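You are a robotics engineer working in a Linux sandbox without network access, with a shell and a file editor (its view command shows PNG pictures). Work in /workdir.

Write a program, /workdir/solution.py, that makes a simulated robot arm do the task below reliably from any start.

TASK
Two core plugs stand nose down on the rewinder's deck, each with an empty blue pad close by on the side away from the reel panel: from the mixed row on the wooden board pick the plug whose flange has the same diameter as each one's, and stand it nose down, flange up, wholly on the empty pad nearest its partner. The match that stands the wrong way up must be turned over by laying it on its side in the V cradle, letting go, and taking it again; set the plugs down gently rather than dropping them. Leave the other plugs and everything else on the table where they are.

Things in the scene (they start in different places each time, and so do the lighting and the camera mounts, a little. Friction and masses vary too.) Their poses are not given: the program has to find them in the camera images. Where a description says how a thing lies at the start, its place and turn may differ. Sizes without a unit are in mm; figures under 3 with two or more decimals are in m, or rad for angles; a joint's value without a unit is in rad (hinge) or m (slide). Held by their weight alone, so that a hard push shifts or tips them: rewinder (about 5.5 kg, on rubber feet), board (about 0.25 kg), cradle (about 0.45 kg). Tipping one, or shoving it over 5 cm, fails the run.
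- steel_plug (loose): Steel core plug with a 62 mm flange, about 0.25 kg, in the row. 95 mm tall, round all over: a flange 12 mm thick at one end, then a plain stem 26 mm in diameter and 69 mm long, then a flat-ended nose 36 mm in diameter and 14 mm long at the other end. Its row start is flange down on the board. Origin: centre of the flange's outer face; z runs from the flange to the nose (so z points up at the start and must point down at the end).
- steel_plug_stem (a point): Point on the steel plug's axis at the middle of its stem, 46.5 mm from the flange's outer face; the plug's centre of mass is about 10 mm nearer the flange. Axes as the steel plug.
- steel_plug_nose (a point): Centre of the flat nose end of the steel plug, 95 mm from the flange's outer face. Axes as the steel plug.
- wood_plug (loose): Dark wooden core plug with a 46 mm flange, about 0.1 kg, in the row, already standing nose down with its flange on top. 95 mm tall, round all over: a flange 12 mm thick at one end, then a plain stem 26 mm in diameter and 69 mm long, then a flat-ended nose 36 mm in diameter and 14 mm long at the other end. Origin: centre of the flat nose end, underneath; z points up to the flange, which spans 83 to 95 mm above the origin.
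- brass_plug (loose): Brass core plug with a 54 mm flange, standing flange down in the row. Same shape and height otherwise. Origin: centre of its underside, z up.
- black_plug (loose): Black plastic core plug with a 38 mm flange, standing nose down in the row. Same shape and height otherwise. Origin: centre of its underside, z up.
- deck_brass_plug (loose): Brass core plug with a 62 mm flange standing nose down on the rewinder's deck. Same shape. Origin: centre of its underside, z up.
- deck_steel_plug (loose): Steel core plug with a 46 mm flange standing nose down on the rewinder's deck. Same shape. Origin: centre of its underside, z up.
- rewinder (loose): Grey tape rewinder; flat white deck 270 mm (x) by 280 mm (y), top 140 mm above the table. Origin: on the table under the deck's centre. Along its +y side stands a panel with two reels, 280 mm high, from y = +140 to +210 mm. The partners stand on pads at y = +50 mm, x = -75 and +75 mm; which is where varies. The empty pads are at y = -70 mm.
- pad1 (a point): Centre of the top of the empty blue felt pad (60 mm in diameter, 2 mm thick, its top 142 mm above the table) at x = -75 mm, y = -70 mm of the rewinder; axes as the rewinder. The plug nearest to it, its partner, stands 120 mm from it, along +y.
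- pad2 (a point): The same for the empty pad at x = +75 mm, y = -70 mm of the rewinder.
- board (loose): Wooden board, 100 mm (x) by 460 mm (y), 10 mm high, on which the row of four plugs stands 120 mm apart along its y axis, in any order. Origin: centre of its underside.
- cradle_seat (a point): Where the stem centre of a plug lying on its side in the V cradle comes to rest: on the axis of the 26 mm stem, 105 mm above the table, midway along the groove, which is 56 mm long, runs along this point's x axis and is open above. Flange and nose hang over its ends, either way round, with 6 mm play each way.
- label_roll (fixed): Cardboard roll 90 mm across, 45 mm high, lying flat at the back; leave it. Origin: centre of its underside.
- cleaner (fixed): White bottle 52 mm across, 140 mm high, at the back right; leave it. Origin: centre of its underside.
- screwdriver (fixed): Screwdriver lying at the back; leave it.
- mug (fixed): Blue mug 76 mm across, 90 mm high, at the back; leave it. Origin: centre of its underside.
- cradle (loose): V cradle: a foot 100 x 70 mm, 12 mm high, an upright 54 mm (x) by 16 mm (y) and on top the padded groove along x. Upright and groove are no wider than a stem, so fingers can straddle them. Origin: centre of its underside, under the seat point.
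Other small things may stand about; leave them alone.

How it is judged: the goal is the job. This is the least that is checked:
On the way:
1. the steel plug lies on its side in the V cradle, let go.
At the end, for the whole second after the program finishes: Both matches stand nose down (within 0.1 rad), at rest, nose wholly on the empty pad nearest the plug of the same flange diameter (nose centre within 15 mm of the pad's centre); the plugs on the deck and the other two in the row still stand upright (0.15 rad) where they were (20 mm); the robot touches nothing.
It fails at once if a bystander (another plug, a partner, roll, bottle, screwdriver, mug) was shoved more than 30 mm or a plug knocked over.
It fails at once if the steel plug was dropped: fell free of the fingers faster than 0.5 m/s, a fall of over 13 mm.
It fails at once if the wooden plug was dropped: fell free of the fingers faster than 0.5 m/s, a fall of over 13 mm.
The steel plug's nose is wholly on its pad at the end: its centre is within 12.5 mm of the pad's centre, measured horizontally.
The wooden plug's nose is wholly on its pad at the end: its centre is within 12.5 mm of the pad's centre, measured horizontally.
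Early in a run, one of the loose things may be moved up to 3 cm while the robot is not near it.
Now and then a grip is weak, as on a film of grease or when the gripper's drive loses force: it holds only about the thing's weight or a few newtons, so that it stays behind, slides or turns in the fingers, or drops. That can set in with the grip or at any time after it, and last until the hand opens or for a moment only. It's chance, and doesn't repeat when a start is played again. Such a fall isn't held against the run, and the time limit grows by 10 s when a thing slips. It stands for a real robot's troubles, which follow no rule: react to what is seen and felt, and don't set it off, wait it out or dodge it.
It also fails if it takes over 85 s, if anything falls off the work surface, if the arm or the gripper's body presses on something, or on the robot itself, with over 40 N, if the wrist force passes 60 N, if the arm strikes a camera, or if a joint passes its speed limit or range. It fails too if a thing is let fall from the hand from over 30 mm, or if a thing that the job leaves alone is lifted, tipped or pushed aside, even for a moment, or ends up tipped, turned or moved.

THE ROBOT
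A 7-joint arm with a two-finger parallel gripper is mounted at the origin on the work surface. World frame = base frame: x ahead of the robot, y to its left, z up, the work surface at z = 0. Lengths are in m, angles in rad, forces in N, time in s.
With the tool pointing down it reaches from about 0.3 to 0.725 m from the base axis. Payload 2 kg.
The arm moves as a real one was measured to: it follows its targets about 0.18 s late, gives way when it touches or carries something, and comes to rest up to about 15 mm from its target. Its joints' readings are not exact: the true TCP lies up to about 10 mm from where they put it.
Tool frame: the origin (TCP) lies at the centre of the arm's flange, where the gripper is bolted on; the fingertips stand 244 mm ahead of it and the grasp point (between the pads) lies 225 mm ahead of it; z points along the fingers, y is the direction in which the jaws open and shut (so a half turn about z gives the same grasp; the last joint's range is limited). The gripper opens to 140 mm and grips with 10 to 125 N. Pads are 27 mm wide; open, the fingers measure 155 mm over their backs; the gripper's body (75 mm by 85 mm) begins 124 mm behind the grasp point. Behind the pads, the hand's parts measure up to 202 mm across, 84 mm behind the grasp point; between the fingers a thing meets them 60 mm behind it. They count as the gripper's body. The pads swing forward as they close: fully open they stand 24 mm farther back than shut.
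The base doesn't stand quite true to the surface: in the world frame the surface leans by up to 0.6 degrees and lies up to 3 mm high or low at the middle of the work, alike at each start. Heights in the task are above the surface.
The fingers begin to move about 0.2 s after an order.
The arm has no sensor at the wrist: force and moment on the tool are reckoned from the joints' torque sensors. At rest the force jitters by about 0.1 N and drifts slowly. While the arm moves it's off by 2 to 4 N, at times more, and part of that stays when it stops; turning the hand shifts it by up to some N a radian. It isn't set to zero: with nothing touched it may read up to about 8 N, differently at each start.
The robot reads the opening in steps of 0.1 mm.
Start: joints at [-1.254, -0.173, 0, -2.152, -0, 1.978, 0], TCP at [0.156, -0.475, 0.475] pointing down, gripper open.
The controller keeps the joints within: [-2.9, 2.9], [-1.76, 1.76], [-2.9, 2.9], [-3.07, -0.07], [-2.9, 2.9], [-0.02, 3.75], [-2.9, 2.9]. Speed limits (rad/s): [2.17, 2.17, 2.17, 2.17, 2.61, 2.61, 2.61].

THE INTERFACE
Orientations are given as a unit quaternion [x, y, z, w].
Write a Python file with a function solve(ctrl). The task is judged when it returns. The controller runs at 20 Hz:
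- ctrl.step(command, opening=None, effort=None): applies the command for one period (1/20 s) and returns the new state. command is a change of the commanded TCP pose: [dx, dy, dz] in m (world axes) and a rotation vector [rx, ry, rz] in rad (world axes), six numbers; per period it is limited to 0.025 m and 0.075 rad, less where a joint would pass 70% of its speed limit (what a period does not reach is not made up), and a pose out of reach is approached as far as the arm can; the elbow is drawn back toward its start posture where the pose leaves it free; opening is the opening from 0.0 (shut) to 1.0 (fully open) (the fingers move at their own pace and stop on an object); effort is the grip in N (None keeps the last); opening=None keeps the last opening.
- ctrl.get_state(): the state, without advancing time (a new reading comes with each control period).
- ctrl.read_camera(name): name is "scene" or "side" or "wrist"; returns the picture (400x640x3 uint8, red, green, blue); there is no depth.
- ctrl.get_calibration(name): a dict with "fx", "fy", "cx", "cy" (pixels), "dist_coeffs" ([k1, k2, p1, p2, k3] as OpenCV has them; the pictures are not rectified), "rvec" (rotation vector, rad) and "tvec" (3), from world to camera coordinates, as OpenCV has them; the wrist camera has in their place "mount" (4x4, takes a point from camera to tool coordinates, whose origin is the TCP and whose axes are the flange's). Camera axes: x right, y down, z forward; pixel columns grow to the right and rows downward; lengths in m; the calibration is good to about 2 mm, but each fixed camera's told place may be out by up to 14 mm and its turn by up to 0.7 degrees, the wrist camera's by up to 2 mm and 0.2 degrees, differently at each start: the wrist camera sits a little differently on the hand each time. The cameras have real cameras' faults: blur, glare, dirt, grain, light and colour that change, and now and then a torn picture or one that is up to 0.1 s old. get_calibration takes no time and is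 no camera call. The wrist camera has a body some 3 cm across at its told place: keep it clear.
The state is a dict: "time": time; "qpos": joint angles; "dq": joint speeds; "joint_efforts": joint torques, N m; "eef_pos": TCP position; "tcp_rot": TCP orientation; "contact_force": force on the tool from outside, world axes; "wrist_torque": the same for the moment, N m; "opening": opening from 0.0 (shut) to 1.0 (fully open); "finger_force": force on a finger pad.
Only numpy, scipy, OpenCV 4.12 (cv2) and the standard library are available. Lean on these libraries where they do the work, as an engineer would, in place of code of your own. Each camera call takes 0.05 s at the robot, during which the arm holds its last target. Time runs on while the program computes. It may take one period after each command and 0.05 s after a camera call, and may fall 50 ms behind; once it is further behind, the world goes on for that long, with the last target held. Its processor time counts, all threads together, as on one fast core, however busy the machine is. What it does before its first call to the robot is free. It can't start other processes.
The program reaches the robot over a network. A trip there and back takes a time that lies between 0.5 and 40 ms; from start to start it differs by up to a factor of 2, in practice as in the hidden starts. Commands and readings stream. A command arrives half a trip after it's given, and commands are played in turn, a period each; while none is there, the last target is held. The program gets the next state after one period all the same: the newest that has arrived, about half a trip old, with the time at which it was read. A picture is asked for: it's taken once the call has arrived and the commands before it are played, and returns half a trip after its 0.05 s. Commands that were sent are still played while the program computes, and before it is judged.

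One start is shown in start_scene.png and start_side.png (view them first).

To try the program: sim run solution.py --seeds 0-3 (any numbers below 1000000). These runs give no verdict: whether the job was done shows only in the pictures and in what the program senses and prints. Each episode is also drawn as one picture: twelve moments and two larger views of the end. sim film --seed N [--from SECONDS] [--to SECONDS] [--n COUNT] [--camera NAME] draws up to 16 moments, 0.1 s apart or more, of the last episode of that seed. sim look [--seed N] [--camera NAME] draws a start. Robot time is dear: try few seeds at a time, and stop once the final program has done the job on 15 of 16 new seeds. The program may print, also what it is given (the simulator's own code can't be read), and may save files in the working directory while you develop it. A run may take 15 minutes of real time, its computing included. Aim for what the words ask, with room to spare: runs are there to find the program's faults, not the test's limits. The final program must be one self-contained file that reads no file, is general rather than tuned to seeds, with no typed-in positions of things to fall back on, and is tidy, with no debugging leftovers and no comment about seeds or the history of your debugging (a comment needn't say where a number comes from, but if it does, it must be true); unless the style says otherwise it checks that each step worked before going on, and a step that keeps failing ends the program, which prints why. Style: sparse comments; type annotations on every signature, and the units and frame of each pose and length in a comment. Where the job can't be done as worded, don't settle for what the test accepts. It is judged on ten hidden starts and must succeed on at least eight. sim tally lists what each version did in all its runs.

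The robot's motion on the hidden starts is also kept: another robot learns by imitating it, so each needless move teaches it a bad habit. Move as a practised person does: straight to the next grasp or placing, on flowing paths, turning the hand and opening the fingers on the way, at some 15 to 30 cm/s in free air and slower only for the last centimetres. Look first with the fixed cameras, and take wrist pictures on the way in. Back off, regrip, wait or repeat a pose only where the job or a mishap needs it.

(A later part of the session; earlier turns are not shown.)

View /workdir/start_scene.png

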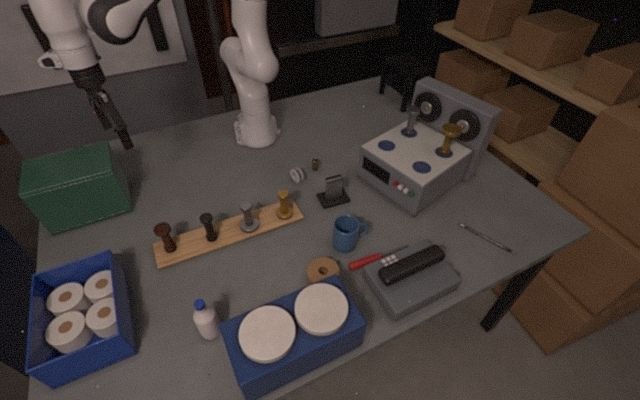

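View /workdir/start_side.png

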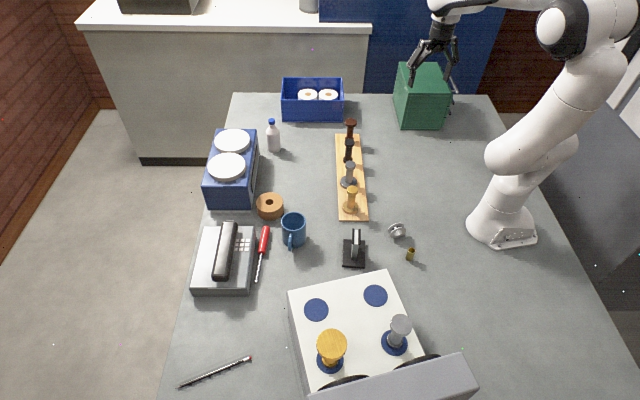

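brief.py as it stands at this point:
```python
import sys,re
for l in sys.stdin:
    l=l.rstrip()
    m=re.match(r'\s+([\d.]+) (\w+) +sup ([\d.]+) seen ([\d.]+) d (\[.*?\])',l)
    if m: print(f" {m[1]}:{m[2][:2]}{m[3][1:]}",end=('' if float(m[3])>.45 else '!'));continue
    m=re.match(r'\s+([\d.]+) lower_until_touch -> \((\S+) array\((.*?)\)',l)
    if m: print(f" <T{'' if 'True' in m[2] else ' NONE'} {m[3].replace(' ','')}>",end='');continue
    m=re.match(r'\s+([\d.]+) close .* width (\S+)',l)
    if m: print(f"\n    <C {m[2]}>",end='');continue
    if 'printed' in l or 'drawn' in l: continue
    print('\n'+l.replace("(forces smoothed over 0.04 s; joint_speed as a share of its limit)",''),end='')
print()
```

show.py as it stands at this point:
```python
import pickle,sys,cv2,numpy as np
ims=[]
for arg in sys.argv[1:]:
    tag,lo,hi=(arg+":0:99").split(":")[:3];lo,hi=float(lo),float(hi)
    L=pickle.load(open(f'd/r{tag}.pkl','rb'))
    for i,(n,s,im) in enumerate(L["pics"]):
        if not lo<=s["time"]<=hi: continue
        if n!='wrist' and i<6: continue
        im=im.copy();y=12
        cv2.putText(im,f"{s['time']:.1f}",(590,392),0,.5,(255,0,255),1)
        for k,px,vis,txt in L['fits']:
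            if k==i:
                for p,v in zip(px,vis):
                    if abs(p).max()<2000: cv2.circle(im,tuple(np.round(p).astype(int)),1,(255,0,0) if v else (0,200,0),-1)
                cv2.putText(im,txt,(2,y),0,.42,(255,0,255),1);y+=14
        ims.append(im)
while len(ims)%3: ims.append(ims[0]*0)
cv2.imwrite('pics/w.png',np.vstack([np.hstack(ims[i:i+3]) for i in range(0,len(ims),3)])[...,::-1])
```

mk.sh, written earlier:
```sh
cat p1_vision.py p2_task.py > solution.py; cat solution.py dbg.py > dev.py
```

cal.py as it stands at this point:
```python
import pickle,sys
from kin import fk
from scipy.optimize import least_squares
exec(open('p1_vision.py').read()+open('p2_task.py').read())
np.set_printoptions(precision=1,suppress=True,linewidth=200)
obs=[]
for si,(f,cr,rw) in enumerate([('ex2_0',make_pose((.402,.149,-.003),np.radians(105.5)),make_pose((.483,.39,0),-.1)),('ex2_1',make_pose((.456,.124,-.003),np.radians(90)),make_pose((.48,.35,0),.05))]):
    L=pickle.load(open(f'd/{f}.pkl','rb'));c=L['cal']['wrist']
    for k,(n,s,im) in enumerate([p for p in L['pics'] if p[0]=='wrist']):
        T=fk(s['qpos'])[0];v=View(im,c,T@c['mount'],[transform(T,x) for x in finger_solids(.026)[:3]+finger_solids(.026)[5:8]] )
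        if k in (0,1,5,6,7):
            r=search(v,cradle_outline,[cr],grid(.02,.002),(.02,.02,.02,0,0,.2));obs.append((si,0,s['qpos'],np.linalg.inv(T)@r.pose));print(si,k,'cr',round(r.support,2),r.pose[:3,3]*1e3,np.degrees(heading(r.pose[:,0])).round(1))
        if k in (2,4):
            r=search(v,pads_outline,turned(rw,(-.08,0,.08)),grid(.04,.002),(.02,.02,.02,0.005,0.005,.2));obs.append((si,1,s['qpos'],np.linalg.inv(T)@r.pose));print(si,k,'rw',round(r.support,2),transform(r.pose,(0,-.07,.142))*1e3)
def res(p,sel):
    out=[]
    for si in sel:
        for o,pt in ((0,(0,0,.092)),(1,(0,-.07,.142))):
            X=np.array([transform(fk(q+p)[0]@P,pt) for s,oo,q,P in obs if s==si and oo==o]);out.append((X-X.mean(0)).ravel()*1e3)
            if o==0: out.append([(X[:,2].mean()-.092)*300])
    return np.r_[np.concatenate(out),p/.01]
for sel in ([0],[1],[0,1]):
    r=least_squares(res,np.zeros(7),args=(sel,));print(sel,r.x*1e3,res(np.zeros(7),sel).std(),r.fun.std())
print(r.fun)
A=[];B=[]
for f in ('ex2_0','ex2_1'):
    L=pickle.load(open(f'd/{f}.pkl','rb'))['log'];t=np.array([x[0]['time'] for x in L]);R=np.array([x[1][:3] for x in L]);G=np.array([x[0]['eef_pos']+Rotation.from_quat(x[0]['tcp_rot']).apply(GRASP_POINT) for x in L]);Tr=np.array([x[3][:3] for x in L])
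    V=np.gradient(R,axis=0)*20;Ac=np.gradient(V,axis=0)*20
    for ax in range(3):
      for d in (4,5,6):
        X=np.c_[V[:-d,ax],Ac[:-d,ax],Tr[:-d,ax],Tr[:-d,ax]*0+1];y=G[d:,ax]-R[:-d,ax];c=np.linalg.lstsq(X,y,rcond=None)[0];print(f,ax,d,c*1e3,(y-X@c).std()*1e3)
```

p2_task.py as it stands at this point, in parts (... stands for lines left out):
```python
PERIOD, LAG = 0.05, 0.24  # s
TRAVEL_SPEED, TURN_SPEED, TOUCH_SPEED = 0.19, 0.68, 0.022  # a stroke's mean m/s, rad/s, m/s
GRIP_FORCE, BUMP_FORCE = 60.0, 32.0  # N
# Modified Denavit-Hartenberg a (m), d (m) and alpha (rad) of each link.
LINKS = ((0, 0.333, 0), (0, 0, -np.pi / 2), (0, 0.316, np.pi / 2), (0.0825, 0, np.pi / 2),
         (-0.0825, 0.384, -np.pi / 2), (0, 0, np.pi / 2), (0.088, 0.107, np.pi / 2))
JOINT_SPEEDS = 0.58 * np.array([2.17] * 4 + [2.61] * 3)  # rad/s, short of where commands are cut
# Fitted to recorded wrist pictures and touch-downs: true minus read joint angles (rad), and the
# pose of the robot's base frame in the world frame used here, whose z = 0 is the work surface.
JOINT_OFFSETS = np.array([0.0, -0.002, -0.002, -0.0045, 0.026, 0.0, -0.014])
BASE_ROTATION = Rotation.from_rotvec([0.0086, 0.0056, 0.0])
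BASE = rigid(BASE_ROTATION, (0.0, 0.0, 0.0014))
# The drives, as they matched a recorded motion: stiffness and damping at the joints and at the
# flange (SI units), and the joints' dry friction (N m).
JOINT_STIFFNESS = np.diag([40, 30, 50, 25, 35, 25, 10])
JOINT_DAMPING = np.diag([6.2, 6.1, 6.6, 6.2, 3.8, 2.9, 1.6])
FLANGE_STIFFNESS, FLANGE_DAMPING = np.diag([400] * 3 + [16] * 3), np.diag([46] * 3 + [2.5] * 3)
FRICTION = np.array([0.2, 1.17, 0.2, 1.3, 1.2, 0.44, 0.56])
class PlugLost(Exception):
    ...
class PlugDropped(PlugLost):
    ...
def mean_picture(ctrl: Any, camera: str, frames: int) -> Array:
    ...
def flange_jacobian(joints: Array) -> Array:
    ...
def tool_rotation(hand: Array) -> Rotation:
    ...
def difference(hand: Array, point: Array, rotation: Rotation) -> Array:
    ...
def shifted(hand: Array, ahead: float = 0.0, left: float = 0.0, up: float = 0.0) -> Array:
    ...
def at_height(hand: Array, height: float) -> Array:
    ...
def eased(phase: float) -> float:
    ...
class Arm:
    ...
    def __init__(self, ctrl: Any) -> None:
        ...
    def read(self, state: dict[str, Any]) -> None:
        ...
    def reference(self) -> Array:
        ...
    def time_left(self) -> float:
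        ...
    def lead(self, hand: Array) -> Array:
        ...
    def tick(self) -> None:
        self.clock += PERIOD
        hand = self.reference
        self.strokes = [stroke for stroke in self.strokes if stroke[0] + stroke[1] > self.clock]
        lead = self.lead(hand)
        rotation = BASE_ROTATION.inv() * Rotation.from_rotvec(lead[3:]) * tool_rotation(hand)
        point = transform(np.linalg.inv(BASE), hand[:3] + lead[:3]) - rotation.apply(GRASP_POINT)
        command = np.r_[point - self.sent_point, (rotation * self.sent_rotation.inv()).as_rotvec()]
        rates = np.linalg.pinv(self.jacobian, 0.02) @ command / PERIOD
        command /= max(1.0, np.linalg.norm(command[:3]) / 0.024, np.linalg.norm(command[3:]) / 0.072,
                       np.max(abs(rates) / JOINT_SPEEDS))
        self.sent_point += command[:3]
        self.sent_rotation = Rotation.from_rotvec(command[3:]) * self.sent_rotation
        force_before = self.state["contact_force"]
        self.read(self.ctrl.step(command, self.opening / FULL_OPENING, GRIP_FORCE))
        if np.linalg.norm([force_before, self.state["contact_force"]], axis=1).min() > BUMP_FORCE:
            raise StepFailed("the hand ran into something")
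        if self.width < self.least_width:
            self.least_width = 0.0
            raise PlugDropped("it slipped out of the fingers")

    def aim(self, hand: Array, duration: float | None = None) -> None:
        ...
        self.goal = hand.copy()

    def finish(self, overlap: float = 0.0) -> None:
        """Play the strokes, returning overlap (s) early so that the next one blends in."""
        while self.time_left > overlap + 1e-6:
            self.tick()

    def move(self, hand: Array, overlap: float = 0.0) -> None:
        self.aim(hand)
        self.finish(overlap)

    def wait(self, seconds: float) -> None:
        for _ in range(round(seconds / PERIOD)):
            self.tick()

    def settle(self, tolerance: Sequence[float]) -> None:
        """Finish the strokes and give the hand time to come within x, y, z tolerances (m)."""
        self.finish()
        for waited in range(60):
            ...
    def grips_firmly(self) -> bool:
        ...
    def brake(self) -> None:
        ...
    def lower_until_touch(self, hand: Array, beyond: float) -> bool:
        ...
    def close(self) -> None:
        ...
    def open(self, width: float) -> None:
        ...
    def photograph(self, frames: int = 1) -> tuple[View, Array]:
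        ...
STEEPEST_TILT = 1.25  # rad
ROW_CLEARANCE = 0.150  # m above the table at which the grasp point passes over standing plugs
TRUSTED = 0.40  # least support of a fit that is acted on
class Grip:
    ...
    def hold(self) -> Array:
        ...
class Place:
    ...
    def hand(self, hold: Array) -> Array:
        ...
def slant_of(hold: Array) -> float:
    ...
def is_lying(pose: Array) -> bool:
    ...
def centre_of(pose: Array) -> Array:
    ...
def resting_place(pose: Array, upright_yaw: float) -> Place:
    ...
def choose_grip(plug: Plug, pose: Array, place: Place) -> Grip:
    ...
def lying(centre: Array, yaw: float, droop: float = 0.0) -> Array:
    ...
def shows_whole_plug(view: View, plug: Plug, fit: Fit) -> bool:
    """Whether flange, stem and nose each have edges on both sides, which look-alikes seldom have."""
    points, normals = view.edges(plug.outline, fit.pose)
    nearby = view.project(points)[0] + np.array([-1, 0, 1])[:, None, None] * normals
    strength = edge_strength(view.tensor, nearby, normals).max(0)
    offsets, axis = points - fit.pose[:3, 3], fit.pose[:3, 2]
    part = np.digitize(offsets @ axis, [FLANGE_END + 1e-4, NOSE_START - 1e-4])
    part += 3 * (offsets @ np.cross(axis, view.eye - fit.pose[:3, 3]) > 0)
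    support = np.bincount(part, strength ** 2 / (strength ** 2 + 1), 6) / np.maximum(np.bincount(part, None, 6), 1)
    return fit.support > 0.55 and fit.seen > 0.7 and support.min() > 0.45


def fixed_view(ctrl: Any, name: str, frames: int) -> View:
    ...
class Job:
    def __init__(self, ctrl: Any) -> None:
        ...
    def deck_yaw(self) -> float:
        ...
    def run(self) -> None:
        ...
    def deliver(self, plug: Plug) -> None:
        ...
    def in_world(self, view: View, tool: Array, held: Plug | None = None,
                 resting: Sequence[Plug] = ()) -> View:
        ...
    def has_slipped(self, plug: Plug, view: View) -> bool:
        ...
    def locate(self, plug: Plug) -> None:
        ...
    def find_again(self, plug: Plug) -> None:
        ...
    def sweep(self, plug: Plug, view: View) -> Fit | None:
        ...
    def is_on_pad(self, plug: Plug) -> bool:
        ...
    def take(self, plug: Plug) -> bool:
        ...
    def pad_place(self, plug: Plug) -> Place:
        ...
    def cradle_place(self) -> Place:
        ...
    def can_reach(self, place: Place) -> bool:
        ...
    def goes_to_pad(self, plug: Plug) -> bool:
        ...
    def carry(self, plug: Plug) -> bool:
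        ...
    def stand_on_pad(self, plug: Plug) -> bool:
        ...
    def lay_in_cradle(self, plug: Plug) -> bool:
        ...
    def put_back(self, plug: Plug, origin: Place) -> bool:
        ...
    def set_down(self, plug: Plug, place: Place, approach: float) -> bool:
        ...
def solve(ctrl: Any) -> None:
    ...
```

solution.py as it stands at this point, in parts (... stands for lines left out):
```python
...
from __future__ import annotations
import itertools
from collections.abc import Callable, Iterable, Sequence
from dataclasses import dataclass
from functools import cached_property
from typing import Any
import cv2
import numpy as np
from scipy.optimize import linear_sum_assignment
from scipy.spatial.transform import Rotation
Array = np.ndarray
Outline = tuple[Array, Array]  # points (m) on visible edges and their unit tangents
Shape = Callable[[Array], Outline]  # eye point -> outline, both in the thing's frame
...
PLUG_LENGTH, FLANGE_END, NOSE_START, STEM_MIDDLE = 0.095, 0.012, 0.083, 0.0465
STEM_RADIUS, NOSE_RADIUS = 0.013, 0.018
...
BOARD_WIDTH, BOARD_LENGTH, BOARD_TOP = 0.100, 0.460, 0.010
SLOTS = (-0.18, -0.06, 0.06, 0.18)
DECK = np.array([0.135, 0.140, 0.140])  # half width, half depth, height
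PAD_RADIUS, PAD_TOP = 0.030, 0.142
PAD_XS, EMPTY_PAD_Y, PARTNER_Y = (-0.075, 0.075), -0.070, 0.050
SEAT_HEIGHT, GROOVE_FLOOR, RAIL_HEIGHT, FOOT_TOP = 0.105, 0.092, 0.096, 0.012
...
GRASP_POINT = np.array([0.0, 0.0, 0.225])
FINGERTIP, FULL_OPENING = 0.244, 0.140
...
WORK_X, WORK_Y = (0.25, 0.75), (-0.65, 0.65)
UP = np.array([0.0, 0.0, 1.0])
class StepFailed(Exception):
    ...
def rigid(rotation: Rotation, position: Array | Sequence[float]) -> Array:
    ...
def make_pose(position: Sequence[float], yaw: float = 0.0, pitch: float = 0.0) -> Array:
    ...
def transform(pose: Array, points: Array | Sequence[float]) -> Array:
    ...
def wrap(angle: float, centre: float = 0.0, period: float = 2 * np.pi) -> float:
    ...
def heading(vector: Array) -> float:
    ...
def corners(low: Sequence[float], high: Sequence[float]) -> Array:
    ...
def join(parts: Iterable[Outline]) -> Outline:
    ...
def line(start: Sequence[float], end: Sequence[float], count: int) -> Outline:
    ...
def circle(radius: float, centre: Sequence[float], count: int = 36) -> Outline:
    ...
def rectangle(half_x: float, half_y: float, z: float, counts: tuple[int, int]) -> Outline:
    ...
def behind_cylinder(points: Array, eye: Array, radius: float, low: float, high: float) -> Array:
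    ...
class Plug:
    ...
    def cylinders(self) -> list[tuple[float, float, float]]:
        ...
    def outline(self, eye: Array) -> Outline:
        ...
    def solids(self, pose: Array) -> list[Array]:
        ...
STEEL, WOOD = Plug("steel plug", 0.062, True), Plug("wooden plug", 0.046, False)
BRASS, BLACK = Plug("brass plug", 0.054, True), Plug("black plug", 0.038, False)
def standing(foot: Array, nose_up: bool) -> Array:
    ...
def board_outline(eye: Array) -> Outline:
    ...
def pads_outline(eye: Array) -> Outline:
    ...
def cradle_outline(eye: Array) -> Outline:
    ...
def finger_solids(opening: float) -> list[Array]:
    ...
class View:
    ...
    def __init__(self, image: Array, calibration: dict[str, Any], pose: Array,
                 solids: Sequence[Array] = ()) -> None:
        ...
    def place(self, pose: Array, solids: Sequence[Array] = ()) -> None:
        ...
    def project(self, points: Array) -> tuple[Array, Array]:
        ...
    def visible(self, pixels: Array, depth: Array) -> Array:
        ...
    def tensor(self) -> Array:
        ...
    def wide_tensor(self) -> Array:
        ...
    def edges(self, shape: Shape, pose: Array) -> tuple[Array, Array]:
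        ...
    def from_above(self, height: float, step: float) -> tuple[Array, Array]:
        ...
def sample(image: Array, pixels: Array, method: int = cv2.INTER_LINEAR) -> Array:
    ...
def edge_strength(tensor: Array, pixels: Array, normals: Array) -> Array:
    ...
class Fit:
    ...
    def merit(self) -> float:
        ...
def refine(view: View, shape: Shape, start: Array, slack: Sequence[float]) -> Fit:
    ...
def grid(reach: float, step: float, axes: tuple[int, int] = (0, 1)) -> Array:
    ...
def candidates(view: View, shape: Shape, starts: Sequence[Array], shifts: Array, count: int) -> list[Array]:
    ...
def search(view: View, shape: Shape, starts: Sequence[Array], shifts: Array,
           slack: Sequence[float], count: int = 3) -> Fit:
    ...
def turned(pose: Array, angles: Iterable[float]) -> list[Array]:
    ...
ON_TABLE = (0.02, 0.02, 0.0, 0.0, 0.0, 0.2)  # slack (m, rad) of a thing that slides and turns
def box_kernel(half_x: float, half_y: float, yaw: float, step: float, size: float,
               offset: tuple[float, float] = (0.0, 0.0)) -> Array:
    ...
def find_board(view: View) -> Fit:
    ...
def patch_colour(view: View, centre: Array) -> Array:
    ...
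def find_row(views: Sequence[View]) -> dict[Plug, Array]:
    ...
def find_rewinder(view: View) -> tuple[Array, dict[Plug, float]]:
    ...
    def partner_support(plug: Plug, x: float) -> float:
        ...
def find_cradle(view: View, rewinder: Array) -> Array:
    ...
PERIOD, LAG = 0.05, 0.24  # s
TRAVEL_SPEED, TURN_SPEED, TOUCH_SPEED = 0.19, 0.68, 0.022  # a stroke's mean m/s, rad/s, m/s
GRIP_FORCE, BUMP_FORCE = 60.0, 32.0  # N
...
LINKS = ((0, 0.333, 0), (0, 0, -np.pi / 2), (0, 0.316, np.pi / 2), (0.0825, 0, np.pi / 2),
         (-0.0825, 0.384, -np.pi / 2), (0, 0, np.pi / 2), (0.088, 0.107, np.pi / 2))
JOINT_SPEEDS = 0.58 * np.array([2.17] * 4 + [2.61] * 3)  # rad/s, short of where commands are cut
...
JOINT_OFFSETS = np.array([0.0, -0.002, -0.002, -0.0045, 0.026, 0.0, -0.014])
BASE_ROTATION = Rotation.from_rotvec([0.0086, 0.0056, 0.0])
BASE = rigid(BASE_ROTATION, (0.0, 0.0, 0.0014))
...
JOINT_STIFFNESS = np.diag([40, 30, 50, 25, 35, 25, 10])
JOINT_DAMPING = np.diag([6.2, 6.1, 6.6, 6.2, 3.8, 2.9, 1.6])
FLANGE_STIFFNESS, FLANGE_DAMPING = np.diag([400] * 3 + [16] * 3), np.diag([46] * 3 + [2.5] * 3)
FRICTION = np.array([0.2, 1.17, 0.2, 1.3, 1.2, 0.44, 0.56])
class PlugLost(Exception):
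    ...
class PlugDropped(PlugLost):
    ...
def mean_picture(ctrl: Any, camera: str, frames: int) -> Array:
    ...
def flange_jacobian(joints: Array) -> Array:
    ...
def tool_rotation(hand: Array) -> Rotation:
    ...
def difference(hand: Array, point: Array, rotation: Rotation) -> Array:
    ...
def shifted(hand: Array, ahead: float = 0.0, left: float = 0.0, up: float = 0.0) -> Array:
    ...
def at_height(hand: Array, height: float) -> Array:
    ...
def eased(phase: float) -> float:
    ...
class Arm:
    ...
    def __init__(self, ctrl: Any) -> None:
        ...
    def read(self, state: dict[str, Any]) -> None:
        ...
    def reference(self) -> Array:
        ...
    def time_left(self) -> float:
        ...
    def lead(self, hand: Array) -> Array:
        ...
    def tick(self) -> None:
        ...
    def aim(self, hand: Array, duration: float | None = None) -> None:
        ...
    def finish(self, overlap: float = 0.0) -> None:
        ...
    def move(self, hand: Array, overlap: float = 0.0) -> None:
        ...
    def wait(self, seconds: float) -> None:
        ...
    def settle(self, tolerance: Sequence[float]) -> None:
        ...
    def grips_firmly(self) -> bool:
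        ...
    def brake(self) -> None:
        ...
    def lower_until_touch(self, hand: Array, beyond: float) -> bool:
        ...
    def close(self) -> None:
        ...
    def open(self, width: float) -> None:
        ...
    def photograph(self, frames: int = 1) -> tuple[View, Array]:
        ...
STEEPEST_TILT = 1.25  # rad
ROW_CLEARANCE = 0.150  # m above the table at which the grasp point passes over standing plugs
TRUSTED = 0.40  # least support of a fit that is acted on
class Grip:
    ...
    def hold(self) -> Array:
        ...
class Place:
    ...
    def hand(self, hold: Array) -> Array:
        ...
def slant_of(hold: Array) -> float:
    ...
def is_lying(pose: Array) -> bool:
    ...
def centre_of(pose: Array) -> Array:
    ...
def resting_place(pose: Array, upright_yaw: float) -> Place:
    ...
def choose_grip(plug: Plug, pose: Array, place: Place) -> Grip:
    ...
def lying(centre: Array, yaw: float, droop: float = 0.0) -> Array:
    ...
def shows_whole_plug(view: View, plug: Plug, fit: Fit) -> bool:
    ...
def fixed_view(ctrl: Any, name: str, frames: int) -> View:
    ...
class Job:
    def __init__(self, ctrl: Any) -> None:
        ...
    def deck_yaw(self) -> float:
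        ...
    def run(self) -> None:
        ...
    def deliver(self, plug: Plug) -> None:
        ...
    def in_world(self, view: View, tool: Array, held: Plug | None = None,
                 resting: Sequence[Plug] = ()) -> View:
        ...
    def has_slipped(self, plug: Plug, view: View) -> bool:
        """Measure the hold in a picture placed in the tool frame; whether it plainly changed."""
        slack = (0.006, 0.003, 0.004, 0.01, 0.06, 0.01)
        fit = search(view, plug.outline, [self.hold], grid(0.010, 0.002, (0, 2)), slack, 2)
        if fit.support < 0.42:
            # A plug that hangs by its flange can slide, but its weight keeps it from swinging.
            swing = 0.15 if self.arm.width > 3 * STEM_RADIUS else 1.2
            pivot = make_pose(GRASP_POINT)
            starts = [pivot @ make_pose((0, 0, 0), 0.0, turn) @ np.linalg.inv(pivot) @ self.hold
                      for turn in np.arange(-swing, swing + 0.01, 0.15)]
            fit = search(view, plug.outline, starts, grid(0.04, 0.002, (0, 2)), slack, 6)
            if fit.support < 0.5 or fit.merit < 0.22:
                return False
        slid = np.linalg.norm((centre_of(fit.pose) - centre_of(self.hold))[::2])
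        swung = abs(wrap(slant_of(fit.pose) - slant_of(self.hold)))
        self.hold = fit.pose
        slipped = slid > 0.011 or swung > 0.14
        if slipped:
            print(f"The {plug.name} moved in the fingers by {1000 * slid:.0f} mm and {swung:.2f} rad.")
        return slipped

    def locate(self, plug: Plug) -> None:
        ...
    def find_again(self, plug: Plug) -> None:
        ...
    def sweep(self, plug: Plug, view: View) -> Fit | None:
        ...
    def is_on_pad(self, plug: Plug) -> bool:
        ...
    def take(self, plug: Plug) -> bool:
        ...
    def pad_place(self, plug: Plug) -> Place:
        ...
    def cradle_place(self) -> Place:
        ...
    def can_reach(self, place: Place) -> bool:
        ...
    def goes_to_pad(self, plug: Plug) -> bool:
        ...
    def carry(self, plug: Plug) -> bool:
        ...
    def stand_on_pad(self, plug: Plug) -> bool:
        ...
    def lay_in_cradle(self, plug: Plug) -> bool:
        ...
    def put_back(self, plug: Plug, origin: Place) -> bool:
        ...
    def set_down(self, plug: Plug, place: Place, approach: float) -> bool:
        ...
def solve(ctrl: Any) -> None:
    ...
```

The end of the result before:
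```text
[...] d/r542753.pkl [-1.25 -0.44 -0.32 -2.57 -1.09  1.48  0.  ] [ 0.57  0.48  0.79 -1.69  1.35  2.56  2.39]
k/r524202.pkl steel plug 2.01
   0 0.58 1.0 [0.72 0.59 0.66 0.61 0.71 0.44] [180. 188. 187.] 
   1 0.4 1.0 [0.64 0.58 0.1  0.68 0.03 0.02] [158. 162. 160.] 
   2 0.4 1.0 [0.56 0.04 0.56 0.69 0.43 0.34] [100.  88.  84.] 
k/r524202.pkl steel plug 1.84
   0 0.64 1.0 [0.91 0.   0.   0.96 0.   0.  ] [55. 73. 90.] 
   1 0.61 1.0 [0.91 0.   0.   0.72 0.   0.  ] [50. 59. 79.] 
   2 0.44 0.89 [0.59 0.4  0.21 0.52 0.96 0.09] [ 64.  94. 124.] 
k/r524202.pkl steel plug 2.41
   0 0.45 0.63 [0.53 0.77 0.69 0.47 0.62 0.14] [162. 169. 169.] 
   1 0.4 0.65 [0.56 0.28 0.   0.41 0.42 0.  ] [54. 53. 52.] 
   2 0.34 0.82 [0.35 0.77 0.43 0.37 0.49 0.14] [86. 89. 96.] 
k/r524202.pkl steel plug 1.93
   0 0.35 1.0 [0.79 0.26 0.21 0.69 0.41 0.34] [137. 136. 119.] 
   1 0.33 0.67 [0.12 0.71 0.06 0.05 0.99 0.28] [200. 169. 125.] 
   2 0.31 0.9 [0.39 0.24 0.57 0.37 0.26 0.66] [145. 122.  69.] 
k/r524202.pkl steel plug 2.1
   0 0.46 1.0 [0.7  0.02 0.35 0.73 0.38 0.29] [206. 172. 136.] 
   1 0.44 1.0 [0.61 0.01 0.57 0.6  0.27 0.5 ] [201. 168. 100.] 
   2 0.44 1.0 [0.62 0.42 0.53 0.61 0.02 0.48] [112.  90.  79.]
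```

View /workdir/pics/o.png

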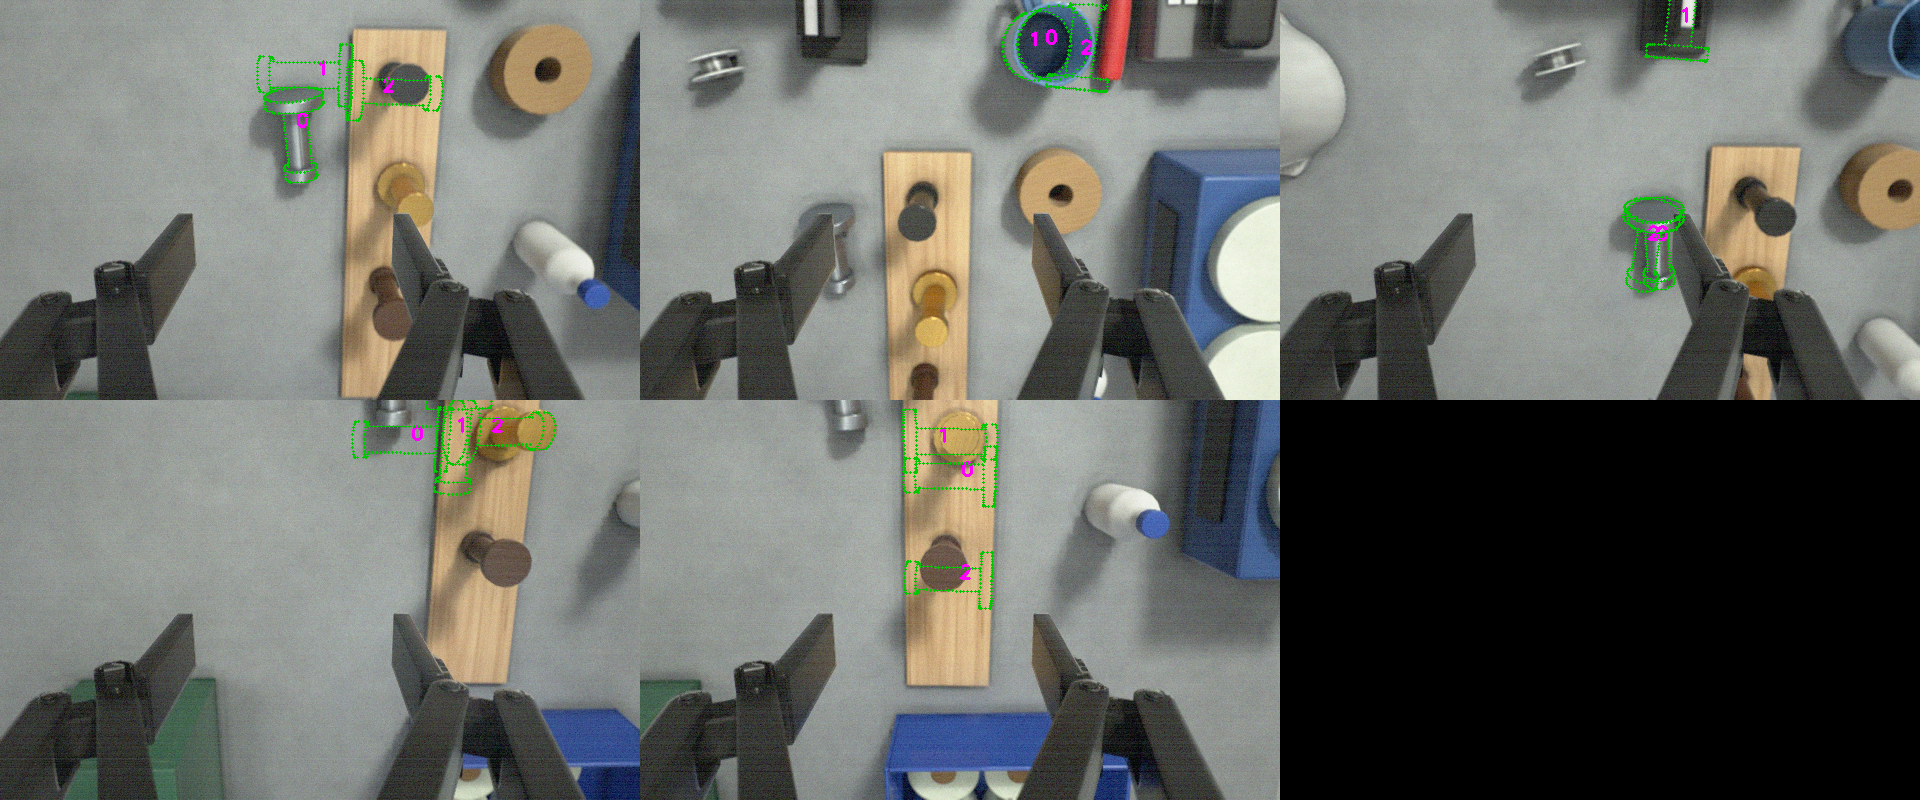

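```bash
cd /workdir && python3 - <<'E'
s=open('p2_task.py').read()
def rep(a,b):
    global s
    assert s.count(a)==1,a
    s=s.replace(a,b)
rep("support.min() > 0.45","support.min() > 0.35")
rep('''    def move(self, hand: Array, overlap: float = 0.0) -> None:
''','''    def move(self, hand: Array, overlap: float = 0.0) -> None:
        if abs(hand[3] - self.goal[3]) > 1.2 and max(abs(hand[4]), abs(self.goal[4])) > 0.3:
            # A wide turn is made upright: a hand that leans towards the base folds the elbow.
            height = max(hand[2], self.goal[2]) + 0.05
            self.move(np.r_[self.goal[:2], height, self.goal[3], 0.0], 0.4)
            self.move(np.r_[(self.goal[:2] + hand[:2]) / 2, height, hand[3], 0.0], 0.8)
''')
rep('''        if self.width < self.least_width:
''','''        if self.state["qpos"][3] < ELBOW_LIMIT:
            raise StepFailed("the arm would fold against itself")
        if self.width < self.least_width:
''')
rep('''# Fitted to recorded wrist''','''ELBOW_LIMIT = -2.97  # rad, fourth joint
# Fitted to recorded wrist''')
open('p2_task.py','w').write(s)
E
sh mk.sh; (cat dev.py; sed "s/=CASE/=(1,2.8,26.5,.25)/" drop.py) > dv5.py; (cat dev.py; sed "s/=CASE/=(3,1.5,60,.4)/" drop.py) > dv1.py
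sim run dv5.py --seeds 29 > logd5.txt; sim run dv1.py --seeds 23 > logd1.txt; cat logd5.txt logd1.txt | python3 brief.py
```

```text

seed 29: ran (49.96 s, 9.86 s of it while the program computed)
  peaks : {'wrist_N': 7.07, 'joint_speed': 0.67} 3.1:st.53
    <C 23.4> 5.5:st.38! 5.5:st.38!
    Looking for the steel plug: it slipped out of the fingers. 10.4:st.00! 13.2:st.38! 13.2:st.47
    <C 22.5> 15.9:st.42! 15.9:st.42! 17.8:st.62 17.8:cr.67 <T [1.7,0.6,7.5]> 19.5:st.36! 19.5:st.50
    The steel plug moved in the fingers by 40 mm and 0.63 rad.
    The steel plug did not come to rest rightly; lifting it again. 21.5:st.14! 21.5:st.36! 21.5:cr.57 <T [1.6,1.3,-7.2]> 23.8:st.14! 23.8:st.52
    The steel plug moved in the fingers by 44 mm and 0.11 rad.
    The steel plug did not come to rest rightly; lifting it again. 25.7:st.15! 25.7:st.45! 25.7:cr.52 <T NONE [0.2,0.,-18.4]> 28.4:st.17! 28.4:st.46 30.1:st.16! 30.1:st.19!
    Looking for the steel plug: it is not where it was expected. 33.0:st.31! 36.2:st.30! 40.0:st.43! 44.0:st.00! 47.1:st.00!
    Stopped: the steel plug cannot be found.
    tag 524202
1 run
seed 23: ran (49.77 s, 2.01 s of it while the program computed)
  peaks : {'wrist_N': 7.78, 'joint_speed': 0.65} 3.6:st.65
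    <C 23.0> 6.2:st.66 8.9:st.67 8.9:cr.84 <T [0.1,0.8,1.5]> 11.3:st.57 13.3:st.65
    <C 22.6> 15.2:st.83 17.8:st.76 17.8:pa.94 <T [2.2,1.9,-2.4]> 19.6:st.74 20.7:pa.80 20.7:st.68 24.2:wo.75
    <C 43.8> 26.4:wo.69
    Looking for the wooden plug: it slipped out of the fingers. 29.6:wo.00! 34.1:wo.72
    <C 22.6> 36.7:wo.69 45.4:wo.69 45.4:pa.88 <T [3.6,2.7,-0.1]> 47.0:wo.56 48.0:pa.86 48.1:wo.56
    tag 524001
1 run
```

```bash
cd /workdir && grep -E "steel|touch|close" logd5.txt | cut -c1-150 | head -24; python3 show.py 524202:3:25
```

View /workdir/pics/w.png

```text
    3.1 steel  sup 0.53 seen 1.00 d [ -4.  -13.3   0.6] [ 0. -0. -0.] at [ 518.7 -484.8   10.6] 0.15s
    5.0 close -> None width 23.4 ff 61 F [-1.5 -1.   0.7] err [-1.3  0.6  0.9] q [-0.6  0.5  0.  -1.9 -1.1  2.5  1.9]
    5.5 steel  sup 0.38 seen 0.61 d [ 0.8 -1.2 -1.7] [ 0.1 -0.2  0.1] at [-19.6  -1.2 258.9] 0.04s
    5.5 steel  sup 0.38 seen 0.61 d [ 0.8 -1.2 -1.7] [ 0.1 -0.2  0.1] at [-19.6  -1.2 258.9] 0.13s
    Looking for the steel plug: it slipped out of the fingers.
    10.4 steel  sup 0.00 seen 0.00 d [  -5.4 -112.8    0. ] [  0.   0. 180.] at [438.3   7.5 105. ] 0.02s
    13.2 steel  sup 0.38 seen 1.00 d [-0.7  0.2  0.7] [-0.8 -0.1  0.1] at [ 416.7 -143.1   31.8] 0.04s
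    13.2 steel  sup 0.47 seen 1.00 d [-0.9  0.1  0.6] [-0.7 -0.1 -0.1] at [ 416.4 -143.2   31.7] 0.04s
    15.3 close -> None width 22.5 ff 60 F [-2.   0.2 -2.7] err [-1.7  0.2  0.6] q [-0.5  0.   0.2 -2.6 -0.7  2.7  1.7]
    15.9 steel  sup 0.42 seen 0.68 d [ 1.1 -0.6  0.9] [ 0.3 -0.1 -0.7] at [-44.2  -0.6 214.2] 0.02s
    15.9 steel  sup 0.42 seen 0.68 d [ 1.1 -0.6  0.9] [ 0.3 -0.1 -0.7] at [-44.2  -0.6 214.2] 0.07s
    17.8 steel  sup 0.62 seen 0.68 d [ 1.1 -0.7  0.5] [ 0.3 -0.3 -0.6] at [-44.3  -0.7 213.7] 0.02s
    19.5 lower_until_touch -> (np.True_, array([1.7, 0.6, 7.5])) width 22.5 ff 63 F [-3.2 -0.2  6.7] err [-1.6 -0.5 -3. ] q [ 0.1  0.   0.4 -2.3 -0.5 
    19.5 steel  sup 0.36 seen 0.70 d [0.1 0.3 1. ] [ 0.3  0.5 -0.6] at [-44.2  -0.4 214.7] 0.02s
    19.5 steel  sup 0.50 seen 0.69 d [11.3  4.9 66.3] [ 0.1 36.4 -0.8] at [-33.    4.2 280. ] 0.07s
    The steel plug moved in the fingers by 40 mm and 0.63 rad.
    The steel plug did not come to rest rightly; lifting it again.
    21.5 steel  sup 0.14 seen 0.69 d [11.5  0.9 -0.7] [-0.  -4.   0.1] at [-21.5   5.1 279.3] 0.02s
    21.5 steel  sup 0.36 seen 0.31 d [69.9 -0.  30. ] [-0.1 69.6 -0.1] at [ 36.9   4.2 310. ] 0.08s
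    23.8 lower_until_touch -> (np.True_, array([ 1.6,  1.3, -7.2])) width 22.5 ff 60 F [-3.8 -0.   4. ] err [-1.5 -1.4 -3.9] q [ 0.2 -0.2 -0.1 -2.5  0
    23.8 steel  sup 0.14 seen 0.68 d [ 9.3  0.2 -4.4] [ 0.  -3.7  0.3] at [-23.7   4.4 275.6] 0.02s
    23.8 steel  sup 0.52 seen 0.75 d [-25.4   0.7  31.5] [-0.  -6.1 -0.3] at [-58.4   4.9 311.6] 0.08s
    The steel plug moved in the fingers by 44 mm and 0.11 rad.
    The steel plug did not come to rest rightly; lifting it again.
```

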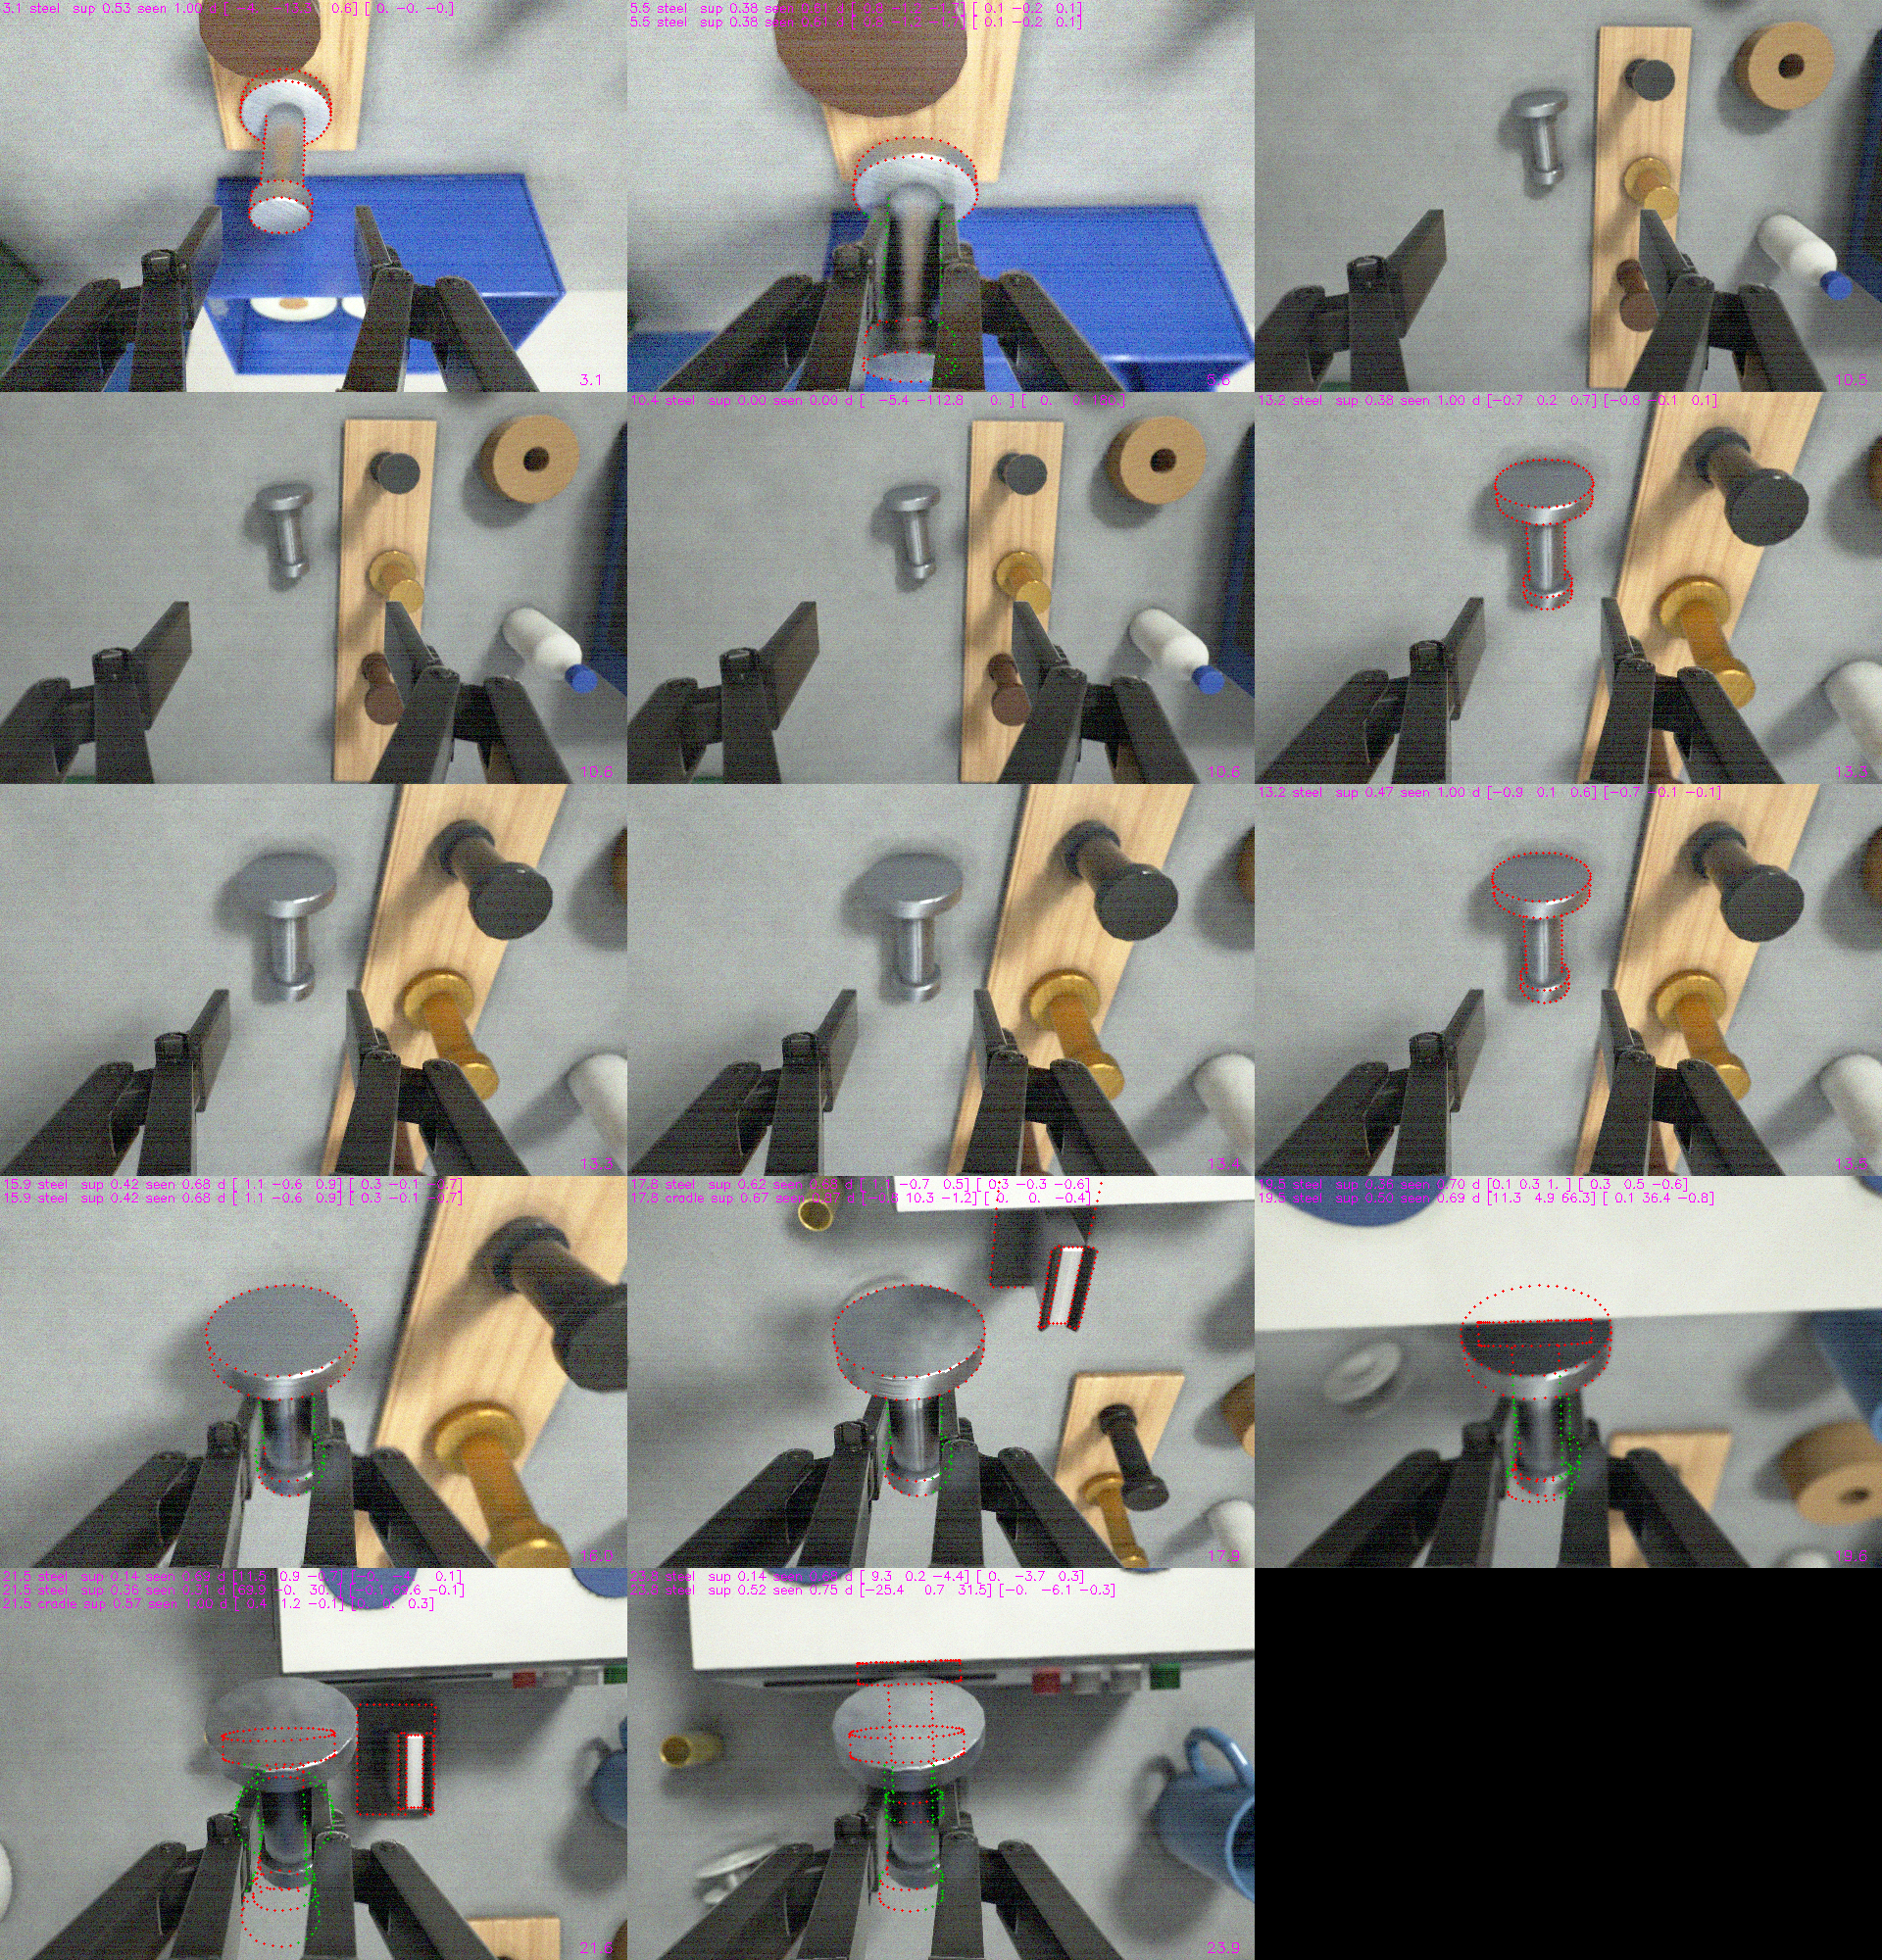

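```bash
cd /workdir && export OMP_NUM_THREADS=1 OPENBLAS_NUM_THREADS=1 && python3 - <<'E'
s=open('p2_task.py').read()
def rep(a,b):
    global s
    assert s.count(a)==1,a
    s=s.replace(a,b)
rep('''            fit = search(view, plug.outline, starts, grid(0.04, 0.002, (0, 2)), slack, 6)
            if fit.support < 0.5 or fit.merit < 0.22:
                return False
''','''            least_support = max(0.5, fit.support + 0.2)
            fit = search(view, plug.outline, starts, grid(0.04, 0.002, (0, 2)), slack, 6)
            off_pads = np.linalg.norm(transform(np.linalg.inv(fit.pose), GRASP_POINT)[:2])
            if fit.support < least_support or fit.merit < 0.22 or off_pads > 0.022:
                return False
''')
open('p2_task.py','w').write(s)
E
sh mk.sh
cat > ih.py <<'E'
import pickle,glob
from multiprocessing import Pool
exec(open('solution.py').read())
cv2.setNumThreads(1)
def f(fn):
    L=pickle.load(open(fn,'rb'));out=[];w=L['cal']['wrist'];seen=set()
    for n,i,P,V,sup,se in L.get('obs',[]):
        if 'plug' not in n or not np.allclose(V,w['mount']) or i in seen: continue
        seen.add(i)
        if sup<.27: continue
        plug=STEEL if 'steel' in n else WOOD;_,s,im=L['pics'][i];width=s['opening']*.14
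        v=View(im,w,w['mount'],finger_solids(width));slack=(0.006,0.003,0.004,0.01,0.06,0.01)
        a=search(v,plug.outline,[P],grid(.01,.002,(0,2)),slack,2)
        swing=.15 if width>.039 else 1.2;pv=make_pose(GRASP_POINT)
        st=[pv@make_pose((0,0,0),0,t)@np.linalg.inv(pv)@P for t in np.arange(-swing,swing+.01,.15)]
        F=[refine(v,plug.outline,p,slack) for p in candidates(v,plug.outline,st,grid(.04,.002,(0,2)),12)]
        F=[x for x in F if (np.linalg.norm(centre_of(x.pose)-centre_of(P))>.011 or abs(wrap(slant_of(x.pose)-slant_of(P)))>.14) and np.linalg.norm(transform(np.linalg.inv(x.pose),GRASP_POINT)[:2])<.022]
        b=max([x.support for x in F if x.merit>.15],default=0)
        out.append((round(a.support,2),round(b,2),n[:5],fn[3:9],round(s['time'],1)))
    return out
R=sum(Pool(8).map(f,glob.glob('d/r*.pkl')),[])
print(len(R));print(sorted(R)[:14]);print(sorted(R,key=lambda r:r[0]-r[1])[:10])
E
python3 ih.py
```

```text
300
[(0.27, 0, 'steel', '522369', 7.3), (0.37, 0.49, 'steel', '524202', 19.6), (0.38, 0, 'steel', '524202', 5.6), (0.43, 0, 'steel', '524202', 16.0), (0.43, 0, 'steel', '526350', 10.7), (0.46, 0, 'steel', '538240', 10.4), (0.49, 0.65, 'woode', '545696', 32.5), (0.5, 0, 'steel', '531229', 8.1), (0.5, 0.5, 'steel', '531229', 10.4), (0.51, 0, 'steel', '522369', 5.9), (0.51, 0.41, 'steel', '538240', 8.0), (0.53, 0.77, 'woode', '538240', 30.6), (0.55, 0.43, 'steel', '533893', 6.3), (0.56, 0, 'steel', '543375', 8.7)]
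[(0.53, 0.77, 'woode', '538240', 30.6), (0.49, 0.65, 'woode', '545696', 32.5), (0.58, 0.73, 'woode', '570365', 29.4), (0.37, 0.49, 'steel', '524202', 19.6), (0.59, 0.71, 'woode', '543375', 29.6), (0.63, 0.73, 'woode', '526350', 29.1), (0.65, 0.74, 'woode', '552077', 32.4), (0.62, 0.71, 'woode', '556459', 42.7), (0.65, 0.73, 'woode', '559178', 29.5), (0.71, 0.78, 'woode', '538380', 32.1)]
```

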